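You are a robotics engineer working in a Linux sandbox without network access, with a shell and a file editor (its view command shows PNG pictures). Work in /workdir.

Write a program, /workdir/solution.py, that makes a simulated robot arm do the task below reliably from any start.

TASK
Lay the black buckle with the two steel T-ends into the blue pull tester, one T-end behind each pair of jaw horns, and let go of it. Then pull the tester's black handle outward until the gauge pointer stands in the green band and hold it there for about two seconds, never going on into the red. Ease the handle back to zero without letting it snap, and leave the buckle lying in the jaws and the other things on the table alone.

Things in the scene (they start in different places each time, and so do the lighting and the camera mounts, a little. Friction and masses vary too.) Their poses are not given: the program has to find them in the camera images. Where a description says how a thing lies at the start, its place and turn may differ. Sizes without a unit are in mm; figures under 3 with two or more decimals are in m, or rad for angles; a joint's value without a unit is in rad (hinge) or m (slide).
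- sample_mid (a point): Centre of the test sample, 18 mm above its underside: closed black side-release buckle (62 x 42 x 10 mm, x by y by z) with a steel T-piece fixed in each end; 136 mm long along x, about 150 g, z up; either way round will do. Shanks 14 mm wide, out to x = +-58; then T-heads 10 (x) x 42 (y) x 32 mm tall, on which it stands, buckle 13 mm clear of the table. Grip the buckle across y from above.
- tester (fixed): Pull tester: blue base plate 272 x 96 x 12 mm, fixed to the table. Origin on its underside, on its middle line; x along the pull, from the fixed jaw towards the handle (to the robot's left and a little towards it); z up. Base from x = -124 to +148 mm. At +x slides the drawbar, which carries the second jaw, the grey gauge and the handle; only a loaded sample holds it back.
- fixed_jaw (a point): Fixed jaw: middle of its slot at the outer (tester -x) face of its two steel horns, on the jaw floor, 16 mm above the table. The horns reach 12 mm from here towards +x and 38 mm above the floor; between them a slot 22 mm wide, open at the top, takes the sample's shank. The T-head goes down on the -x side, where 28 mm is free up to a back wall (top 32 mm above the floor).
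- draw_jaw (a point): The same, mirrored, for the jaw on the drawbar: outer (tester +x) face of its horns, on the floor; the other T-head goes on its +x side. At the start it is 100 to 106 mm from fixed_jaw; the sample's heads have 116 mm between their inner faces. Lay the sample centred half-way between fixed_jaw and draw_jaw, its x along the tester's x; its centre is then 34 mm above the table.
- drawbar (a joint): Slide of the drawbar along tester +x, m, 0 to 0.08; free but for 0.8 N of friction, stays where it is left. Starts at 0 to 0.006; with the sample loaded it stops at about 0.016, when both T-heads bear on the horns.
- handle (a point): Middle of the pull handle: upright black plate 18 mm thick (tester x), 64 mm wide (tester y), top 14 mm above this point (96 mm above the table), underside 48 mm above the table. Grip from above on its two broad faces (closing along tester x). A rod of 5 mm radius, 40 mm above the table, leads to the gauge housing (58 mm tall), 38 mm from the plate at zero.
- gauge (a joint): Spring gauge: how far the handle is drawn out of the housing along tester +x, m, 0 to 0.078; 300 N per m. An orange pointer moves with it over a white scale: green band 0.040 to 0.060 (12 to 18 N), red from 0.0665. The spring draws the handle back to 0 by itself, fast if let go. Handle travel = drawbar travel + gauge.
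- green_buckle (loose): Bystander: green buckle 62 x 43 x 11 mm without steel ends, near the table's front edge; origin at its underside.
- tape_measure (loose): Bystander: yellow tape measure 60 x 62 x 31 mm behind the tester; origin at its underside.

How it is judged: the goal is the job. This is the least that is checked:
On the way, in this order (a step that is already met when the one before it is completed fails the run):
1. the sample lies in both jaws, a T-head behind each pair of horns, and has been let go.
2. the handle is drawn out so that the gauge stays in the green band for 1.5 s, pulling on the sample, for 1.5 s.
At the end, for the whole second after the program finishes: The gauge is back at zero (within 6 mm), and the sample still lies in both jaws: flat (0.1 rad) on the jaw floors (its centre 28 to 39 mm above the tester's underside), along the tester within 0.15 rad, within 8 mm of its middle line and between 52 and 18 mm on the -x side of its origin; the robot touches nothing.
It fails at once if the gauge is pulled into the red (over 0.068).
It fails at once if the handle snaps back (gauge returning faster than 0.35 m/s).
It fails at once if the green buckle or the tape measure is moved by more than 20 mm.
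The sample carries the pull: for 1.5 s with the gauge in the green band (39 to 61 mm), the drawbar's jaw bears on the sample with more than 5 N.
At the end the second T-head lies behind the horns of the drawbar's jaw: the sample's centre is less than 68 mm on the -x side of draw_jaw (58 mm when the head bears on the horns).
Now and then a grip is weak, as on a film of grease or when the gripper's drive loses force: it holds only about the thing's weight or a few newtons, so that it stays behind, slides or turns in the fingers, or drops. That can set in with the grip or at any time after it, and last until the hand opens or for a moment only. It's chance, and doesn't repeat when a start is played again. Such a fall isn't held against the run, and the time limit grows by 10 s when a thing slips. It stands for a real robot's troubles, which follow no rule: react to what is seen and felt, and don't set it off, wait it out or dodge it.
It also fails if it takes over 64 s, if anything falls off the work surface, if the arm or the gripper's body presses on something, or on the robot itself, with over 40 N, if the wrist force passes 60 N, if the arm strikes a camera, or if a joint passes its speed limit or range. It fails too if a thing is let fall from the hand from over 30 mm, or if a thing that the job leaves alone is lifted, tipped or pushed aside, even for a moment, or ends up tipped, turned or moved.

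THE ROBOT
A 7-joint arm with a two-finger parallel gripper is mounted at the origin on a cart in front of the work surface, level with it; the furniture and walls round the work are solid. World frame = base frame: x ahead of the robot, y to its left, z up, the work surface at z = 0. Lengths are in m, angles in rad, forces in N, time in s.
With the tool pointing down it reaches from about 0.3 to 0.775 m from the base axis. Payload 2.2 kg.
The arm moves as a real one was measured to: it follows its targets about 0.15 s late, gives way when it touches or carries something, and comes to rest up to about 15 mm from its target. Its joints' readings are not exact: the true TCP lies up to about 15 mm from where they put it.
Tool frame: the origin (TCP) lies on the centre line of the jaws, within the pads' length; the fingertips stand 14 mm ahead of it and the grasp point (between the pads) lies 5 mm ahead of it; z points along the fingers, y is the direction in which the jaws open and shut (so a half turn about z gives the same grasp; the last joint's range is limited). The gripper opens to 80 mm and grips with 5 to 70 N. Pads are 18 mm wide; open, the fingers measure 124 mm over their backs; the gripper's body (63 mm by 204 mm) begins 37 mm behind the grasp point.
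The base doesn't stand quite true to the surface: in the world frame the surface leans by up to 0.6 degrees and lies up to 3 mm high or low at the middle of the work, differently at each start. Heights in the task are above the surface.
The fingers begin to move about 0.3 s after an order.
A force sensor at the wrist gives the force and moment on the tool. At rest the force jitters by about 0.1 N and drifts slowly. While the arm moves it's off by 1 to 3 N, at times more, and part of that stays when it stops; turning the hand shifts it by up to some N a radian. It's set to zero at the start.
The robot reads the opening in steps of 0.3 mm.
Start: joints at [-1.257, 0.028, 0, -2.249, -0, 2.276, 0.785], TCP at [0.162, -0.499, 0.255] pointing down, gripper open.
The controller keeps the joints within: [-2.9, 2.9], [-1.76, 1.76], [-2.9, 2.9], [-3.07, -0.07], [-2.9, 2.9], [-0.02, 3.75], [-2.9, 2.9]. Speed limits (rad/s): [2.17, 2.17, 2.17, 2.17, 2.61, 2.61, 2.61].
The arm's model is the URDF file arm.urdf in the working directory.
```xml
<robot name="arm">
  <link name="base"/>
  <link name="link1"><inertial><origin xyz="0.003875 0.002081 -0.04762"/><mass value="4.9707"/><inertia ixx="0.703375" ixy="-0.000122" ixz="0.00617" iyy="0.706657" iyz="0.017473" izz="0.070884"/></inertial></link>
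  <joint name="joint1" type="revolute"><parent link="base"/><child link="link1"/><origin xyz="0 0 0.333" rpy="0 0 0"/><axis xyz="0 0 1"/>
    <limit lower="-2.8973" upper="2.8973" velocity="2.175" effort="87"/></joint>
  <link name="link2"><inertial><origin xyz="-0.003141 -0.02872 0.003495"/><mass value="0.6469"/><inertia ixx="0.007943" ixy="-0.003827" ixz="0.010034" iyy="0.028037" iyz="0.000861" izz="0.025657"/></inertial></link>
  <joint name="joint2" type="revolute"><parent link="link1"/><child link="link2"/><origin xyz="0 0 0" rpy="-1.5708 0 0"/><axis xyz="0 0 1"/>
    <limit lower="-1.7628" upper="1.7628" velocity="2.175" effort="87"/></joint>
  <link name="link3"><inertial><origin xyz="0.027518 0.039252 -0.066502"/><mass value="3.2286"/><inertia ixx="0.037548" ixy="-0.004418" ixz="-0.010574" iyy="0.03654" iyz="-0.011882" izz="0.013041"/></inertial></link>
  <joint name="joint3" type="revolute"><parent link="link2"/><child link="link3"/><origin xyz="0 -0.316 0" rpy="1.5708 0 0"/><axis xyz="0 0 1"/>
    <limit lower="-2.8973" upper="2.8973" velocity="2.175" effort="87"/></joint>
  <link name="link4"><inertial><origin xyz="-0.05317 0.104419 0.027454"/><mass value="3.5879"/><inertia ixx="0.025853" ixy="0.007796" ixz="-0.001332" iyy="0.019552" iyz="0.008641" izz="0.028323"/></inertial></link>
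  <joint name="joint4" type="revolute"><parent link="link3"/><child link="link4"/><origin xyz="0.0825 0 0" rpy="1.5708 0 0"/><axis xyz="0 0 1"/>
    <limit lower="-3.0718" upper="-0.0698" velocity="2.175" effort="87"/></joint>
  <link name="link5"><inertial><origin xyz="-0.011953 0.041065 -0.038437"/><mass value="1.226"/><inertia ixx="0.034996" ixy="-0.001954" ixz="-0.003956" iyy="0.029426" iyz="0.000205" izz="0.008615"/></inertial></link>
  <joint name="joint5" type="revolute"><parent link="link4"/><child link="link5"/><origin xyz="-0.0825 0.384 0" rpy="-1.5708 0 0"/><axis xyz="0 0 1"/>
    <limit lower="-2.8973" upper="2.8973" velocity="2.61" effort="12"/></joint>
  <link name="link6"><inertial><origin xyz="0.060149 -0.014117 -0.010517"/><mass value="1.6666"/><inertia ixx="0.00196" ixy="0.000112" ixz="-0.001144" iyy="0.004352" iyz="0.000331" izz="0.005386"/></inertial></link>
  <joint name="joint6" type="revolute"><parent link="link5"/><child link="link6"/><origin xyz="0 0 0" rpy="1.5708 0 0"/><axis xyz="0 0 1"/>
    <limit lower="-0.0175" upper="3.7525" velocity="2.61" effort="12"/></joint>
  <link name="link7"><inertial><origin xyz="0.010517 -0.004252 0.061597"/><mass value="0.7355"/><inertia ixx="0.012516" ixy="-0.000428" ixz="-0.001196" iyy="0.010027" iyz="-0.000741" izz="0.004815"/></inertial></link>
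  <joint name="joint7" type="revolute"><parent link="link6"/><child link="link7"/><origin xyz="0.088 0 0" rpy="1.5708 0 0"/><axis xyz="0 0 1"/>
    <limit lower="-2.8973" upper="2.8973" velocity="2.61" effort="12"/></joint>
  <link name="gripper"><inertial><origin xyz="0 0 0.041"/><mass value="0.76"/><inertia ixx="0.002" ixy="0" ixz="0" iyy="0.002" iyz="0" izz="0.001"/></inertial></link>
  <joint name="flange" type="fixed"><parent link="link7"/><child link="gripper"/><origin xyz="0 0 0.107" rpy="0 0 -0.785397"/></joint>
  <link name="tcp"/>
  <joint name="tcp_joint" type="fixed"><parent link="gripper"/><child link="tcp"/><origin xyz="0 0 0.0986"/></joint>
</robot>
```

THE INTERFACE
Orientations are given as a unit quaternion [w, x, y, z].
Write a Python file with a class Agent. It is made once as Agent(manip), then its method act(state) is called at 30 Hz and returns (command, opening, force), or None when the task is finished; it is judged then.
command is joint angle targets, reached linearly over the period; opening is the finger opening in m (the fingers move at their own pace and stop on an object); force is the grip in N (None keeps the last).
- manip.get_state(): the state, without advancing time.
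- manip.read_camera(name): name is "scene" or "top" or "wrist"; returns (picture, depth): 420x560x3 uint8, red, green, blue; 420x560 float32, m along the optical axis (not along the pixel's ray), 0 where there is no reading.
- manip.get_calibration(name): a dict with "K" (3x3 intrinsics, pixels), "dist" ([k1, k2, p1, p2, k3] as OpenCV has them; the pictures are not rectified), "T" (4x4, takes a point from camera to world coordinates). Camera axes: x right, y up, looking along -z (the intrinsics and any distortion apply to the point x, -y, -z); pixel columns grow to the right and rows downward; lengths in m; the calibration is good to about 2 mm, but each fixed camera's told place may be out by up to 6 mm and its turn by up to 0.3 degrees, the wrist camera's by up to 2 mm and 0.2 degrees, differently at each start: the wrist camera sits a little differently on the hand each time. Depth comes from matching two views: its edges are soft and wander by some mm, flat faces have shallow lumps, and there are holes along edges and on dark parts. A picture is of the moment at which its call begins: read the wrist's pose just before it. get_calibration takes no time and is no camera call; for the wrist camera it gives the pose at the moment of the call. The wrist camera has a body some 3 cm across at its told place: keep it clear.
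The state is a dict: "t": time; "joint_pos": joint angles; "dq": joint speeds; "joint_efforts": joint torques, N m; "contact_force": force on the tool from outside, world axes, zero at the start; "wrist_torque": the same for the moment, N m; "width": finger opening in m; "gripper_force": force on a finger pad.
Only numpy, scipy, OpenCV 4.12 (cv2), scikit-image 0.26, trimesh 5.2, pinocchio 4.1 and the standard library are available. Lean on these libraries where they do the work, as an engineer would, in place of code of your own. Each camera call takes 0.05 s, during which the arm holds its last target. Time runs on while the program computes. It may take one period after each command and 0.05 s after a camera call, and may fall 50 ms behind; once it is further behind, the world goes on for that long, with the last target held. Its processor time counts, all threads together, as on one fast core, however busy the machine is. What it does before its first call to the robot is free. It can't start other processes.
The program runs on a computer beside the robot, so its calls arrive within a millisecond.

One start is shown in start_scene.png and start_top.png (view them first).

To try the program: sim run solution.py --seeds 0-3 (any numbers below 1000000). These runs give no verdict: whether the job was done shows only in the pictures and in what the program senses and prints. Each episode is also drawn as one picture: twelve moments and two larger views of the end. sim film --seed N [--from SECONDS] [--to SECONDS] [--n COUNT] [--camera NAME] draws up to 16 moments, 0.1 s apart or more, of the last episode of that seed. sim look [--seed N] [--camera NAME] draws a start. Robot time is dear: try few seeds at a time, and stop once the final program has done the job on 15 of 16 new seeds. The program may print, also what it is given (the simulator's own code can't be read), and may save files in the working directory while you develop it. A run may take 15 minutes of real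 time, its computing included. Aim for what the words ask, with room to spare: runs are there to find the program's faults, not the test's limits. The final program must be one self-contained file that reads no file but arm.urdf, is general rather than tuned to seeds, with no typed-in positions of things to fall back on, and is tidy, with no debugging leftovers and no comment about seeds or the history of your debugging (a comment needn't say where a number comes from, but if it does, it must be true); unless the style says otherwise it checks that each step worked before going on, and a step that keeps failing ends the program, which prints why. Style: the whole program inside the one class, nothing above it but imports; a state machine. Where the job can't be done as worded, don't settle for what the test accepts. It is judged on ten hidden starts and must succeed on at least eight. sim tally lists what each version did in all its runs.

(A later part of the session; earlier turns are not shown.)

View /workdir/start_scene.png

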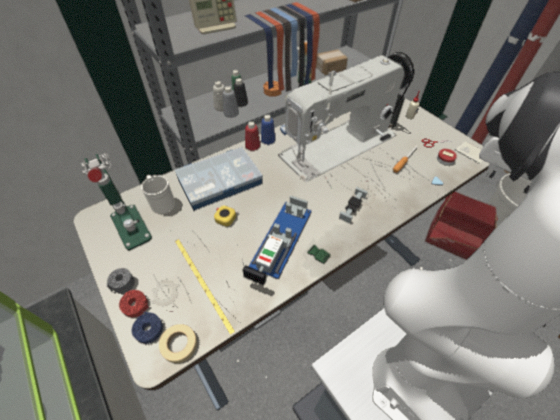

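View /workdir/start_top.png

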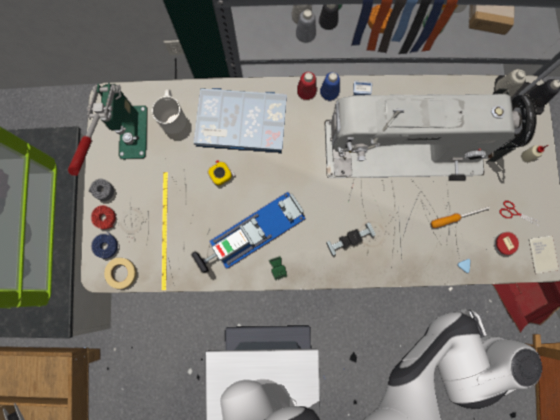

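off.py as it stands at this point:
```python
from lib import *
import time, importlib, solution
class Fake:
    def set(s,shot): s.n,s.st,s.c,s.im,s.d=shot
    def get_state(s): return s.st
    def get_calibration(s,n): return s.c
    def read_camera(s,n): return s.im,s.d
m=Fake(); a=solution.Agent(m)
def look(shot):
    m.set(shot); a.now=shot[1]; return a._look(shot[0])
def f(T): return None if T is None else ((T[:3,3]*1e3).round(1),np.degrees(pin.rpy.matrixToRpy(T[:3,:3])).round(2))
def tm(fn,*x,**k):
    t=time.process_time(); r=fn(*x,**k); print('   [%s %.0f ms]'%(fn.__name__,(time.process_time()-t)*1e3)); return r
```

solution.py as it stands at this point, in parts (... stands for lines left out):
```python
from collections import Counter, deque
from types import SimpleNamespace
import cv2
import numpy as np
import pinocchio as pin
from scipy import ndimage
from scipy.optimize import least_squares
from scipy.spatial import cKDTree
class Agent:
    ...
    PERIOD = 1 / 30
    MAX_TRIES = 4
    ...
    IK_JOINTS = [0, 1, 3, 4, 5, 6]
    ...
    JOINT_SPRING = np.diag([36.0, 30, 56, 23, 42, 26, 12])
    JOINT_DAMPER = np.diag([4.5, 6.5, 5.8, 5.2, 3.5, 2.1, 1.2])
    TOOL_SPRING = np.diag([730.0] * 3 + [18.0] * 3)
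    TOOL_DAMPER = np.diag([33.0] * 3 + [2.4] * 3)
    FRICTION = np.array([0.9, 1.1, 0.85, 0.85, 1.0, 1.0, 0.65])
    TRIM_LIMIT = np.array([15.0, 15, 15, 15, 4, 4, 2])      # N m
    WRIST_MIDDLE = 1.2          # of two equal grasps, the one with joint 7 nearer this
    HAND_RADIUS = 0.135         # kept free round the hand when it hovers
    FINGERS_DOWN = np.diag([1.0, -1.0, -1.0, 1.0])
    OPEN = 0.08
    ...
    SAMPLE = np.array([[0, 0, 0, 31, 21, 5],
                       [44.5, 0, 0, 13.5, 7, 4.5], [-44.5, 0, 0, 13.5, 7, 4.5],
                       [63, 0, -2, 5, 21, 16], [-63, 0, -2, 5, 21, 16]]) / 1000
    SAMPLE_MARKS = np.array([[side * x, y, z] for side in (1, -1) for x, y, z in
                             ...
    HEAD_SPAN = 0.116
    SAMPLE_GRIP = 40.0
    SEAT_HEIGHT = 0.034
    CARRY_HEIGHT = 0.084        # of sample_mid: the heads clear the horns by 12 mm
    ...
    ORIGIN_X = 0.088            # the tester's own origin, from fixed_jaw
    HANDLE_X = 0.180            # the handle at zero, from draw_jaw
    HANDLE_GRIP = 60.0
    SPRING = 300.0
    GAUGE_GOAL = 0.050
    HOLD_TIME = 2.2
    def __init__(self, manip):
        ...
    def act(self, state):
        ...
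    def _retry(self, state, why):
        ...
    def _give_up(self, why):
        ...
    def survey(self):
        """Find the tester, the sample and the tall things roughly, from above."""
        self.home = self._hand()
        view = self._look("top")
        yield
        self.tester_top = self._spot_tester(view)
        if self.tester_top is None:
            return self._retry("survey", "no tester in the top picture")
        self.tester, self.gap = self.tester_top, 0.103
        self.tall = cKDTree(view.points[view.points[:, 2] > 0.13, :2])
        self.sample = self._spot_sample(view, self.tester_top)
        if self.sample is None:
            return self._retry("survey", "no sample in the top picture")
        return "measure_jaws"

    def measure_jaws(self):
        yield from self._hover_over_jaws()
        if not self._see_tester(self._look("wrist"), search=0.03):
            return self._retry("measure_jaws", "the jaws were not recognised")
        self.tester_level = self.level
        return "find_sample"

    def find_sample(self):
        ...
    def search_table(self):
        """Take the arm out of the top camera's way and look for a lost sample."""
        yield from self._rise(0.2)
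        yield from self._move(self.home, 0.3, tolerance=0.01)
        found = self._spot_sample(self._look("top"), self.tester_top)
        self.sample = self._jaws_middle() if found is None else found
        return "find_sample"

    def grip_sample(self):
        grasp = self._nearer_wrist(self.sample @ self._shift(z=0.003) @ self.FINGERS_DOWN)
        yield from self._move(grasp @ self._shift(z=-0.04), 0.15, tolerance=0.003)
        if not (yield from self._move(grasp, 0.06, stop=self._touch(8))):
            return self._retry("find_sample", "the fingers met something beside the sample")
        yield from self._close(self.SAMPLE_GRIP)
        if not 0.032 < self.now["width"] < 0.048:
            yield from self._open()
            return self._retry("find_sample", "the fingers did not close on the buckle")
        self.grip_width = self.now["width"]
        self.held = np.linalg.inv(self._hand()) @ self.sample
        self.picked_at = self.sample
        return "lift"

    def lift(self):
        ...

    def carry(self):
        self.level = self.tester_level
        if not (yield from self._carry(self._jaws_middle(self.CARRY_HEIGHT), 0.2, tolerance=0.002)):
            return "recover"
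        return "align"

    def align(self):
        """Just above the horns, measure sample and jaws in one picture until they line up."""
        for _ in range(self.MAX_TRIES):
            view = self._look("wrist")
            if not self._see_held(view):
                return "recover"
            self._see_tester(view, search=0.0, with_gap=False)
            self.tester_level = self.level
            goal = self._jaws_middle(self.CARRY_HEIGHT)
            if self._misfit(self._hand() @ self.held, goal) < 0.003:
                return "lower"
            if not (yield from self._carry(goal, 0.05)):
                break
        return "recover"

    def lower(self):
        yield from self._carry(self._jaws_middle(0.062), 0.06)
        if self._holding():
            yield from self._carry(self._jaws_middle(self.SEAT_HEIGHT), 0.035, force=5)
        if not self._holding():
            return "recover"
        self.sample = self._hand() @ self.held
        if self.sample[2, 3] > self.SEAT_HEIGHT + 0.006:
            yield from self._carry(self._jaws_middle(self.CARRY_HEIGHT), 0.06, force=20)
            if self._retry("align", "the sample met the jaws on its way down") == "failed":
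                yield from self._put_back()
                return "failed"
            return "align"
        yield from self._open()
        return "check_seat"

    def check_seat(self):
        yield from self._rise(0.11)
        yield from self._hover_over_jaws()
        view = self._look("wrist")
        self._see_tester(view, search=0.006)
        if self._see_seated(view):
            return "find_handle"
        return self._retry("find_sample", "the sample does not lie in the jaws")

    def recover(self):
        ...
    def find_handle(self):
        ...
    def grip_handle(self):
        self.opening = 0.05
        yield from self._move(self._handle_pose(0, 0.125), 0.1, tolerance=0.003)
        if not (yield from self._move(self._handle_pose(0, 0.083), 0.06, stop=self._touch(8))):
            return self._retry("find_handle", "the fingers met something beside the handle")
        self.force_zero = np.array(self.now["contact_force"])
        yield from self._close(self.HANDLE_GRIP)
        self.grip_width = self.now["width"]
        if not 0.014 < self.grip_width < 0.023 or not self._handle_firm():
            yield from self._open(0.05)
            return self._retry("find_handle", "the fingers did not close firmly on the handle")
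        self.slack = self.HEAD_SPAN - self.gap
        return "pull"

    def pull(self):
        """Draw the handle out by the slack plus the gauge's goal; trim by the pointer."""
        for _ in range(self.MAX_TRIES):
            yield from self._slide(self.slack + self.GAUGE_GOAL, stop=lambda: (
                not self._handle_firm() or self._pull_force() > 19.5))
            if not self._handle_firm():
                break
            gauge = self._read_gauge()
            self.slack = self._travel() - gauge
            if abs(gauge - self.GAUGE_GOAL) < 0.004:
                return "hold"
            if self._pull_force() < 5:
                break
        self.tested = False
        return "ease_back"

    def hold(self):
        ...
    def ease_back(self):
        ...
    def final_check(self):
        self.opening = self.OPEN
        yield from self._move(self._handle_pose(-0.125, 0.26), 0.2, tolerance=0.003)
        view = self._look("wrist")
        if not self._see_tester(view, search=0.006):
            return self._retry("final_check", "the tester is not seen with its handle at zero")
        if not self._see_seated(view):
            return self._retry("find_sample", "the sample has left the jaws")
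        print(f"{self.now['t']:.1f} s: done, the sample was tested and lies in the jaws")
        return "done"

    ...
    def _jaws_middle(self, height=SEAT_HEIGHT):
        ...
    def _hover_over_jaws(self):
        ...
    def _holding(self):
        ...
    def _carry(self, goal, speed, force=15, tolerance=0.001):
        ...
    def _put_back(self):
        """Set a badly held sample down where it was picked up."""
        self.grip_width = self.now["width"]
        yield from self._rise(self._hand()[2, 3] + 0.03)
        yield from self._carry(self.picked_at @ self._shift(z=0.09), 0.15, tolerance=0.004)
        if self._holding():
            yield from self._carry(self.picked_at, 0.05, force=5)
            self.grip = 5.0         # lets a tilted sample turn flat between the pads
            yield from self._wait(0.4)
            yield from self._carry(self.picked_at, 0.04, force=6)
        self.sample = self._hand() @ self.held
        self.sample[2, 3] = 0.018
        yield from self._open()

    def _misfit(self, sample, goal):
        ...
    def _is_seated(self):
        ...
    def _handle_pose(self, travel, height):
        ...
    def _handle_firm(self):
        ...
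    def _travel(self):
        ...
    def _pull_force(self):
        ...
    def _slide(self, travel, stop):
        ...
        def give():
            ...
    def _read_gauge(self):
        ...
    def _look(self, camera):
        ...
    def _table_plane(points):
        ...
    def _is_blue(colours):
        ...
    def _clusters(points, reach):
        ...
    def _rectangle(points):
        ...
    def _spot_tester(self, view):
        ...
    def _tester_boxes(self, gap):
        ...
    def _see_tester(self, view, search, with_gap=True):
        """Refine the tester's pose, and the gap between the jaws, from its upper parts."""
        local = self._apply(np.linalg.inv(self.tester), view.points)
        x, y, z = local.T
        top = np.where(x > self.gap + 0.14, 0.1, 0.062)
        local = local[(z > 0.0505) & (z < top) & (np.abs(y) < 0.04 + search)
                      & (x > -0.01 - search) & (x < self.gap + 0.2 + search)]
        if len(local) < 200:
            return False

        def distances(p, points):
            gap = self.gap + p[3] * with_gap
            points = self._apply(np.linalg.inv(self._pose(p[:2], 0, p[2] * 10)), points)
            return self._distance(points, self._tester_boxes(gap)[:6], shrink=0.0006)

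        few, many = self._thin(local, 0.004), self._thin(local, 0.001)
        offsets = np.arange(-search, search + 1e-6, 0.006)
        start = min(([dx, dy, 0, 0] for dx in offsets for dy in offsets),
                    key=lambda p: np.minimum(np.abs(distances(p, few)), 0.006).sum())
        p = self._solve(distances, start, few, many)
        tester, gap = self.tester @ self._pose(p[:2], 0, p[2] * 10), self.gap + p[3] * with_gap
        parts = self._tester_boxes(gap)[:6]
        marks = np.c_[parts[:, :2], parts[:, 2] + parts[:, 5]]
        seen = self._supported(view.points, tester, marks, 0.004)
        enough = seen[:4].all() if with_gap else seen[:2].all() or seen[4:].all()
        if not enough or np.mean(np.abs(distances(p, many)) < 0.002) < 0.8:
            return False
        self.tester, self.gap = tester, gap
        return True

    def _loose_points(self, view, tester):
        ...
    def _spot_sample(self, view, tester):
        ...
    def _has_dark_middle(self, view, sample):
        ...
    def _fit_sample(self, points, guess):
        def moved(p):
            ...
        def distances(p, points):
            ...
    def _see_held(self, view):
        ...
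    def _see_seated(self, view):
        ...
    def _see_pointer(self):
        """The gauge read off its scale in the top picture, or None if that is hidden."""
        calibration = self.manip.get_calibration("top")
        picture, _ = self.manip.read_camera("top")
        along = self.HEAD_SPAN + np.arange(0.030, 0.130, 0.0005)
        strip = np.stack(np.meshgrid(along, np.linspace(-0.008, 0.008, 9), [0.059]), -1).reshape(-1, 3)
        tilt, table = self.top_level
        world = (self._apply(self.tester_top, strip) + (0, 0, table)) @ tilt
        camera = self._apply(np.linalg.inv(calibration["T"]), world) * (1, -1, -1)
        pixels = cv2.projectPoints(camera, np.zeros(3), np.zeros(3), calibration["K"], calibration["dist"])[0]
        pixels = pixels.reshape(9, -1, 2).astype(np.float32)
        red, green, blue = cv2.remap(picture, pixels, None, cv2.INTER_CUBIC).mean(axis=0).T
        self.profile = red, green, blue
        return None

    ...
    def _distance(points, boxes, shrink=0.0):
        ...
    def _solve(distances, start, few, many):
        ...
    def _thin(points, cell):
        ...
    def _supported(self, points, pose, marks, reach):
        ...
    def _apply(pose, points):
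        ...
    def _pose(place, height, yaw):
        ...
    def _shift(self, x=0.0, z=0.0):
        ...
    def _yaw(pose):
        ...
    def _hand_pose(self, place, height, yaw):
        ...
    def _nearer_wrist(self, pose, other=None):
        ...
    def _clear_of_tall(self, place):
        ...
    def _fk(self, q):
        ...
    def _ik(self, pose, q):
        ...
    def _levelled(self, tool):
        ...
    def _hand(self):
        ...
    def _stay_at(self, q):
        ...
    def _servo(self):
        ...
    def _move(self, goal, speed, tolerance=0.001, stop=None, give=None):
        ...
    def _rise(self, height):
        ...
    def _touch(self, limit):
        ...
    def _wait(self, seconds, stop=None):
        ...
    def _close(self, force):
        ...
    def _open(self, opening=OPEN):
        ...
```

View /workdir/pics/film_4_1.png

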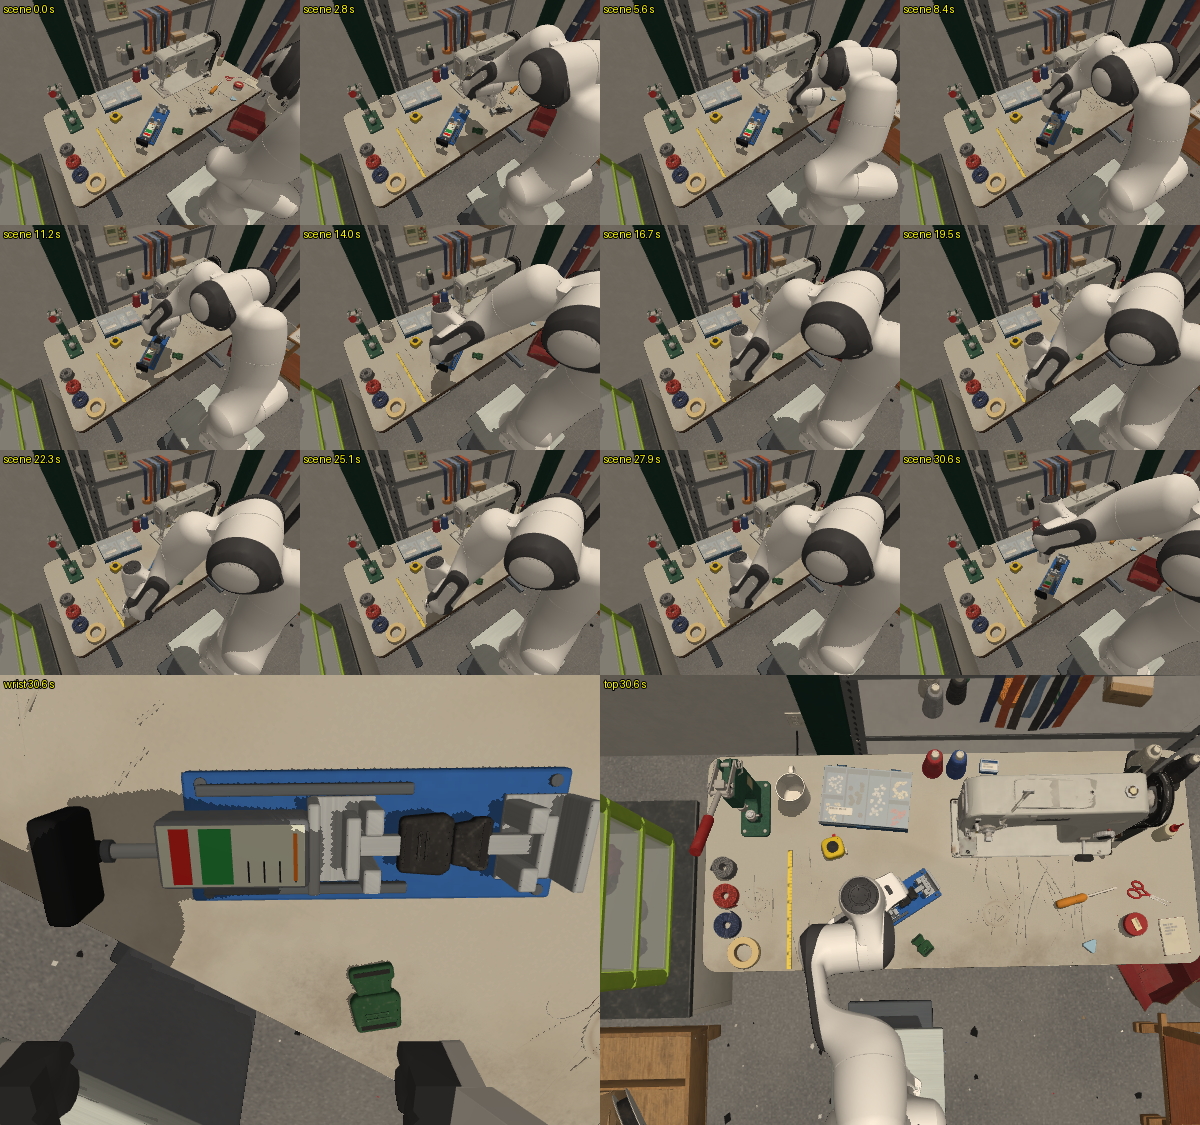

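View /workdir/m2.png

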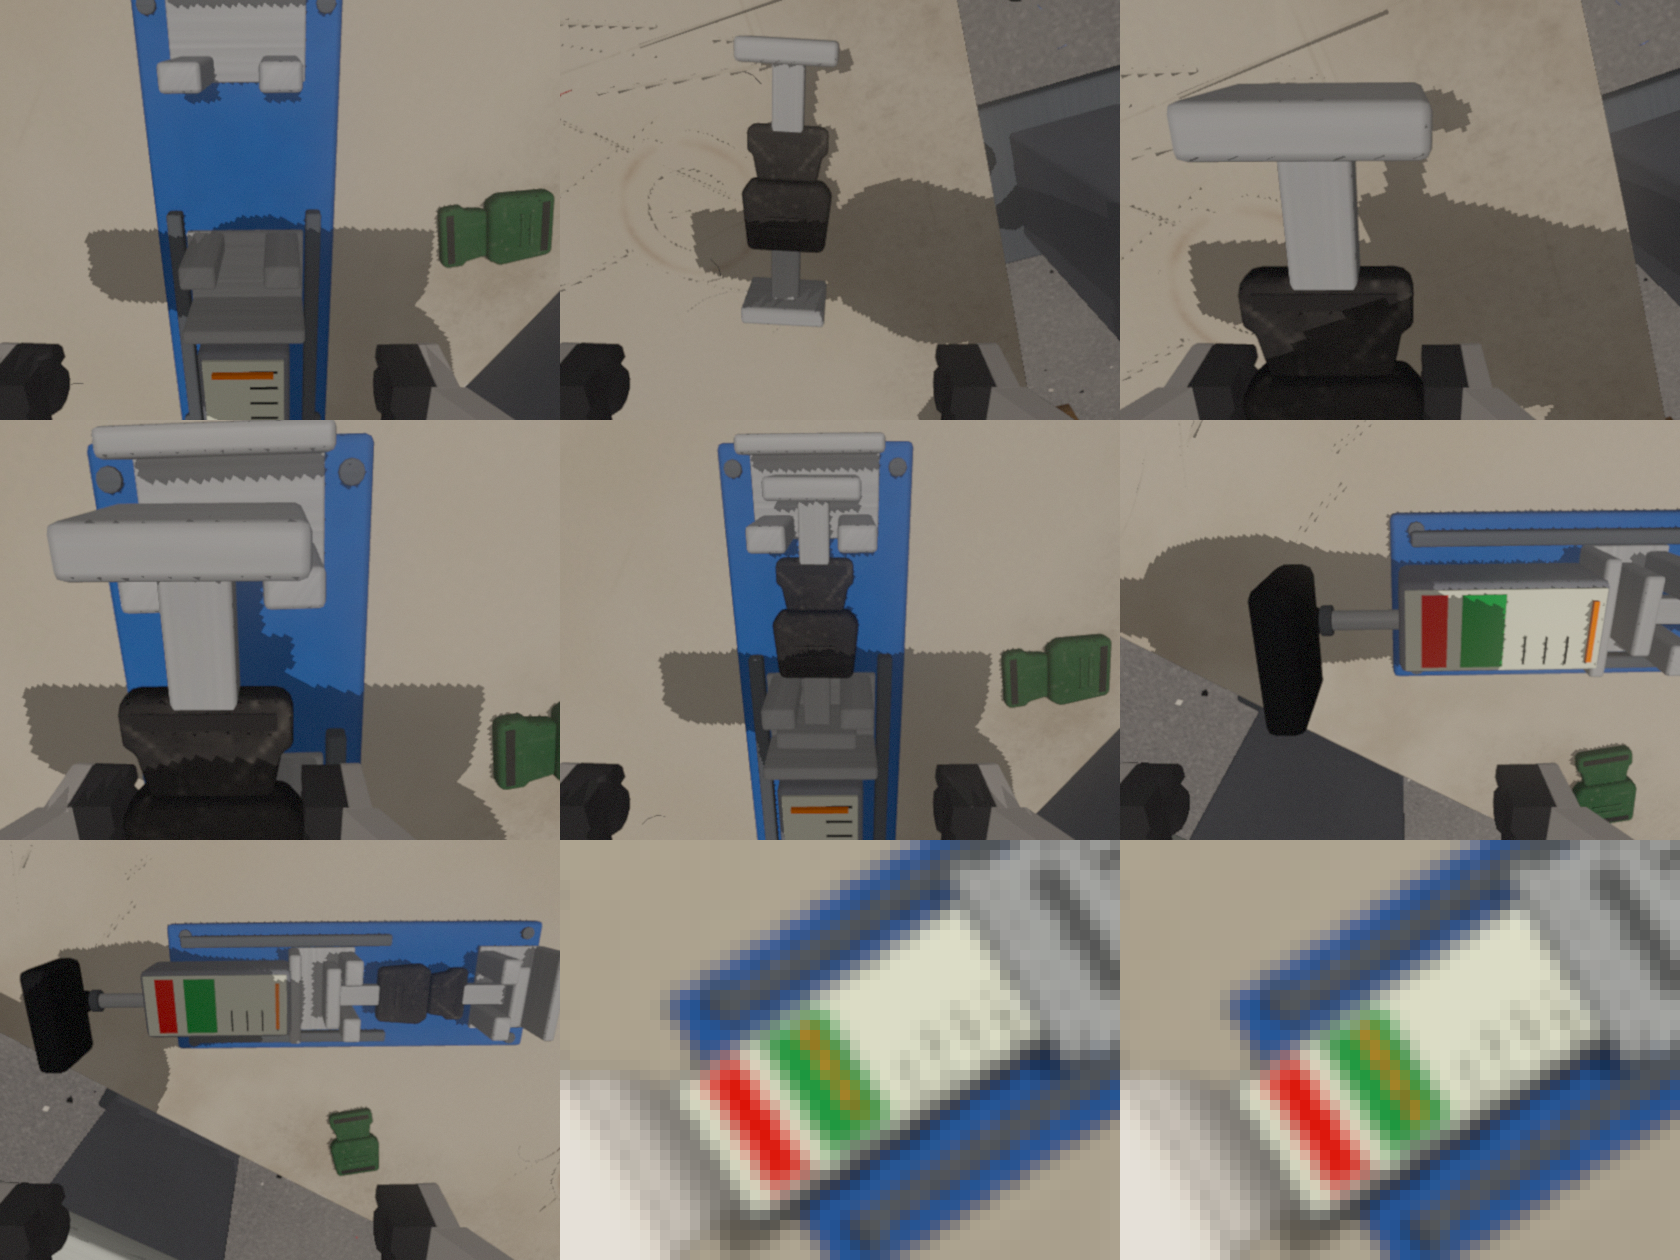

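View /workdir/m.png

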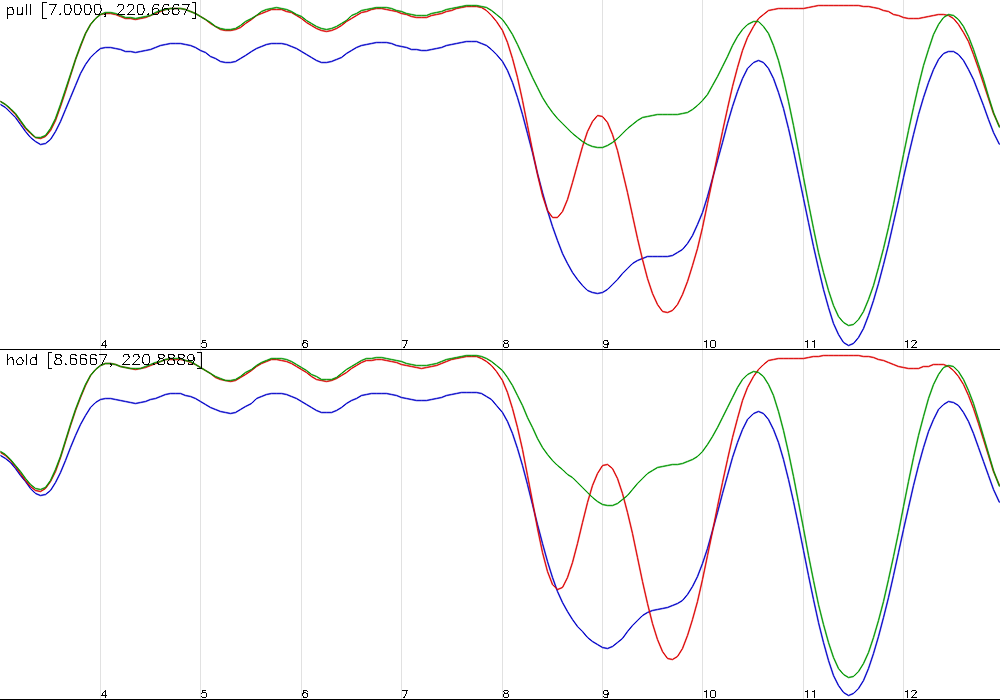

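```bash
cd /workdir; python3 - <<'E'
s=open('solution.py').read()
def rep(a,b):
    global s
    assert s.count(a)==1,a
    s=s.replace(a,b)
rep('''        self.profile = red, green, blue
        return None
''','''        total = red + green + blue + 1
        runs = ndimage.label(((green - blue) / total > 0.13) & (green > 0.6 * red))[0]
        middle = np.argmax((green - red) / total)
        band = along[runs == runs[middle]]
        if not runs[middle] or (green - red)[middle] < 0.15 * total[middle] or not 0.016 < np.ptp(band) < 0.025:
            return None
        scale = along - band.mean() + 0.050
        orange = np.where(scale < 0.063, (red - blue) / total, 0)
        pointer = np.argmax(orange)
        return scale[pointer] if orange[pointer] > 0.15 else None
''')
rep('''.mean(axis=0).T
''','''.mean(axis=0).T
''')
rep('''        self.tester_level = self.level
        return "find_sample"''','''        return "find_sample"''')
rep("self.tester, self.gap = tester, gap\n","self.tester, self.gap, self.tester_level = tester, gap, self.level\n")
rep('''        if not 0.032 < self.now["width"] < 0.048:
            yield from self._open()
            return self._retry("find_sample", "the fingers did not close on the buckle")''','''        if not 0.032 < self.now["width"] < 0.048 or self.now["gripper_force"] < 0.4 * self.SAMPLE_GRIP:
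            yield from self._open()
            return self._retry("find_sample", "the fingers did not close firmly on the buckle")''')
rep('''        self.picked_at = self.sample
''','''        if self.sample[2, 3] < 0.022:
            self.free_place = self.sample
''')
s=s.replace("self.picked_at","self.free_place")
rep('''        self.level = self.tester_level
        if not (yield from self._carry(self._jaws_middle(self.CARRY_HEIGHT), 0.2,''','''        self.level = self.tester_level
        if not (yield from self._carry(self._jaws_middle(self.CARRY_HEIGHT), 0.16,''')
a=s.index('    def align(self)'); b=s.index('    def check_seat')
s=s[:a]+'''    def align(self):
        """Just above the horns, see how the sample sits in the hand and line it up."""
        goal = self._jaws_middle(self.CARRY_HEIGHT)
        for _ in range(self.MAX_TRIES):
            well_held = self._see_held(self._look("wrist"))
            self.level = self.tester_level
            if not well_held:
                break
            if self._misfit(self._hand() @ self.held, goal) < 0.003:
                return "lower"
            if not (yield from self._carry(goal, 0.05)):
                break
        return "recover"

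    def lower(self):
        """Pause with the shanks just above the slots, then go down to the jaw floors."""
        if (yield from self._carry(self._jaws_middle(0.063), 0.04, force=6, tolerance=0.0015)):
            yield from self._carry(self._jaws_middle(), 0.035, force=6, tolerance=0.0015)
        if not self._holding():
            return "recover"
        self.sample = self._hand() @ self.held
        if self.sample[2, 3] < self.SEAT_HEIGHT + 0.006:
            yield from self._open()
            return "check_seat"
        yield from self._carry(self._jaws_middle(self.CARRY_HEIGHT), 0.06, force=20)
        why = "the sample met the jaws on its way down"
        if self.tries[why] == 0:
            return self._retry("align", why)
        yield from self._put_back()
        return self._retry("measure_jaws", why)

'''+s[b:]
rep('''    def measure_jaws(self):
''','''    def measure_jaws(self):
        yield from self._rise(0.11)
''')
rep("self._handle_pose(0, 0.083), 0.06, stop","self._handle_pose(0, 0.083), 0.06, 0.002, stop")
rep('''            gauge = self._read_gauge()
            self.slack = self._travel() - gauge
            if abs(gauge - self.GAUGE_GOAL) < 0.004:
                return "hold"
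            if self._pull_force() < 5:
                break
''','''            if self._pull_force() < 3:      # nothing holds the drawbar: push it right back
                self.slack = 0.0
                break
            gauge = self._read_gauge()
            self.slack = self._travel() - gauge
            if abs(gauge - self.GAUGE_GOAL) < 0.004:
                return "hold"
''')
rep('''return self._retry("find_sample", "the sample has left the jaws")''','''return self._retry("final_check", "the sample is not seen lying in the jaws")''')
open('solution.py','w').write(s)
E
cat > a5.py <<'E'
from off import *
import glob,sys
for fn in sorted(glob.glob('logs/*'))[-int(sys.argv[1]):]:
  log,sh=pickle.load(open(fn,'rb'))
  for shot,state,ctx in sh:
    if shot[0]=='top' and ctx['tester_top'] is not None:
        m.set(shot); a.__dict__.update(ctx); print(fn,state,a._see_pointer())
E
python3 a5.py 1; cat solution.py wrap.txt > dev.py; sim run dev.py --seeds 2-7
```

```text
logs/1799217600_1379.pkl pull 0.04724999999999997
logs/1799217600_1379.pkl hold 0.04824999999999997
seed 2: ran (29.91 s, 0.07 s of it while the program computed)
  peaks (forces smoothed over 0.04 s; joint_speed as a share of its limit): {'wrist_N': 14.72, 'joint_speed': 0.73}
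  printed:
    28.5 s: done, the sample was tested and lies in the jaws
    | survey@0.0 | measure_jaws@0.1 | find_sample@2.5 | grip_sample@5.2 | lift@8.0 held(True [0.1 0.3 2.7] [-0.2 -0.7 -0.2] w42.0 mis282.5) | carry@8.7 held(True [ 0.2 -0.3  2.7] [-0.1 -0.6 -0.2] w42.0 mis1.6) | lower@10.4 | check_seat@12.8 seat(True [-3.5  0.7 -0.1] [0.1 0.3 0.2] gap104.9) | find_handle@13.8 | grip_handle@15.1 | pull@17.5 gauge(48.5 kin48.5 F14.5) | hold@20.9 gauge(49.5 kin49.6 F14.8) | ease_back@23.1 | final_check@27.6 seat(True [ 1.2 -1.  -0.1] [-0.2  0.2 -0.1] gap112.5) | done@28.5
    logs/1799217764_1469.pkl
seed 3: ran (32.43 s, 0.12 s of it while the program computed)
  peaks (forces smoothed over 0.04 s; joint_speed as a share of its limit): {'wrist_N': 15.26, 'joint_speed': 0.74}
  printed:
    31.0 s: done, the sample was tested and lies in the jaws
    | survey@0.0 | measure_jaws@0.1 | find_sample@2.6 | grip_sample@5.5 | lift@8.4 held(True [ 2.1 -0.3  3.5] [0.1 0.3 0.3] w42.3 mis456.2) | carry@9.2 held(True [2.2 0.5 3.5] [ 0.2  0.4 -0.5] w42.3 mis3.5) | align@11.9 held(True [2.2 1.  3.5] [ 0.   0.3 -0.5] w42.3 mis1.3) | lower@12.3 | check_seat@14.8 seat(True [-0.8  0.6 -0.1] [ 0.1 -0.2 -0.1] gap100.7) | find_handle@16.1 | grip_handle@17.4 | pull@19.8 gauge(47.2 kin48.7 F14.3) | hold@23.5 gauge(48.2 kin49.6 F14.5) | ease_back@25.7 | final_check@30.2 seat(True [ 0.7  0.1 -0.1] [ 0.2 -0.3  0.1] gap115.0) | done@31.0
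    logs/1799217764_1468.pkl
seed 4: ran (29.77 s, 0.07 s of it while the program computed)
  peaks (forces smoothed over 0.04 s; joint_speed as a share of its limit): {'wrist_N': 14.7, 'joint_speed': 0.72}
  printed:
    28.4 s: done, the sample was tested and lies in the jaws
    | survey@0.0 | measure_jaws@0.1 | find_sample@2.5 | grip_sample@4.0 | lift@6.5 held(True [-0.6 -0.3  2.5] [-0.5 -0.9  0.1] w42.3 mis356.8) | carry@7.2 held(True [-0.7 -0.4  2.5] [-0.4 -0.8  0.1] w42.3 mis1.4) | lower@9.5 | check_seat@12.1 seat(True [-1.8 -0.3 -0.1] [-0.1  0.2  0.4] gap105.1) | find_handle@13.3 | grip_handle@14.7 | pull@17.1 gauge(47.2 kin48.6 F14.3) | hold@20.8 gauge(47.7 kin49.3 F14.4) | ease_back@23.0 | final_check@27.5 seat(True [ 0.2 -0.7 -0.1] [-0.   0.2 -0.3] gap115.3) | done@28.4
    logs/1799217764_1470.pkl
seed 5: ran (44.89 s, 0.14 s of it while the program computed)
  peaks (forces smoothed over 0.04 s; joint_speed as a share of its limit): {'wrist_N': 15.36, 'joint_speed': 0.71}
  printed:
    17.6 s: the sample slipped; going on with find_sample
    43.5 s: done, the sample was tested and lies in the jaws
    | survey@0.0 | measure_jaws@0.1 | find_sample@2.2 | grip_sample@4.7 | lift@9.2 held(True [-1.8  0.4  4.7] [-0.1  0.5  0.1] w42.0 mis269.0) | carry@9.9 held(False [-1.8  0.4  4.7] [-0.1  0.5  0.1] w42.0 mis1.3) | recover@11.5 | find_sample@17.6 | grip_sample@19.4 | lift@22.2 held(True [-2.2  1.5  4.5] [ 0.3  0.5 -0.1] w42.0 mis270.4) | carry@23.0 held(True [-2.3  1.4  4.7] [ 0.3  0.6 -0. ] w42.0 mis1.5) | lower@24.6 | check_seat@27.1 seat(True [-1.2 -0.2 -0.2] [ 0.2 -0.3  0.2] gap101.4) | find_handle@28.4 | grip_handle@29.7 | pull@32.1 gauge(46.5 kin48.8 F13.7) | hold@35.9 gauge(47.0 kin49.6 F14.0) | ease_back@38.1 | final_check@42.6 seat(True [ 1.4 -1.1 -0.2] [ 0.1 -0.4  0. ] gap115.0) | done@43.5
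    logs/1799217764_1471.pkl
seed 6: ran (31.04 s, 0.12 s of it while the program computed)
  peaks (forces smoothed over 0.04 s; joint_speed as a share of its limit): {'wrist_N': 15.76, 'joint_speed': 0.71}
  printed:
    29.6 s: done, the sample was tested and lies in the jaws
    | survey@0.0 | measure_jaws@0.1 | find_sample@2.2 | grip_sample@3.7 | lift@6.3 held(True [-0.7  0.8  2.3] [ 0.2 -0.9  0.4] w42.3 mis341.7) | carry@7.0 held(True [-0.7  1.4  2.3] [ 0.2 -0.9  0. ] w42.3 mis1.4) | lower@9.1 | check_seat@11.5 seat(True [-0.5  0.6 -0. ] [-0.   0.3 -0.3] gap99.7) | find_handle@12.9 | grip_handle@14.8 | pull@17.1 gauge(45.7 kin48.6 F13.8) gauge(48.7 kin51.5 F14.3) | hold@22.0 gauge(50.2 kin52.8 F14.9) | ease_back@24.2 | final_check@28.8 seat(True [ 0.1 -2.5 -0.1] [-0.1  0.2 -0.7] gap115.2) | done@29.6
    logs/1799217808_1503.pkl
seed 7: ran (32.22 s, 0.06 s of it while the program computed)
  peaks (forces smoothed over 0.04 s; joint_speed as a share of its limit): {'wrist_N': 15.15, 'joint_speed': 0.73}
  printed:
    30.8 s: done, the sample was tested and lies in the jaws
    | survey@0.0 | measure_jaws@0.1 | find_sample@2.4 | grip_sample@4.5 | lift@8.6 held(True [ 0.4 -0.4  2.1] [ 0.1 -1.2  0.2] w42.3 mis188.6) | carry@9.3 held(True [ 0.3 -0.8  2.1] [ 0.1 -1.2 -0. ] w42.3 mis1.9) | lower@11.7 | check_seat@14.0 seat(True [-2.2  0.6 -0. ] [ 0.1  0.2 -0. ] gap105.3) | find_handle@15.4 | grip_handle@17.2 | pull@19.6 gauge(46.8 kin48.6 F14.6) | hold@23.3 gauge(47.8 kin49.6 F14.9) | ease_back@25.5 | final_check@30.0 seat(True [-0.6  0.   0. ] [ 0.   0.2 -0.2] gap114.9) | done@30.8
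    logs/1799217809_1506.pkl
seed 2 drawn, picture: /workdir/pics/film_10_2.png
seed 3 drawn, picture: /workdir/pics/film_10_3.png
seed 4 drawn, picture: /workdir/pics/film_10_4.png
seed 5 drawn, picture: /workdir/pics/film_10_5.png
seed 6 drawn, picture: /workdir/pics/film_10_6.png
seed 7 drawn, picture: /workdir/pics/film_10_7.png
6 run
```

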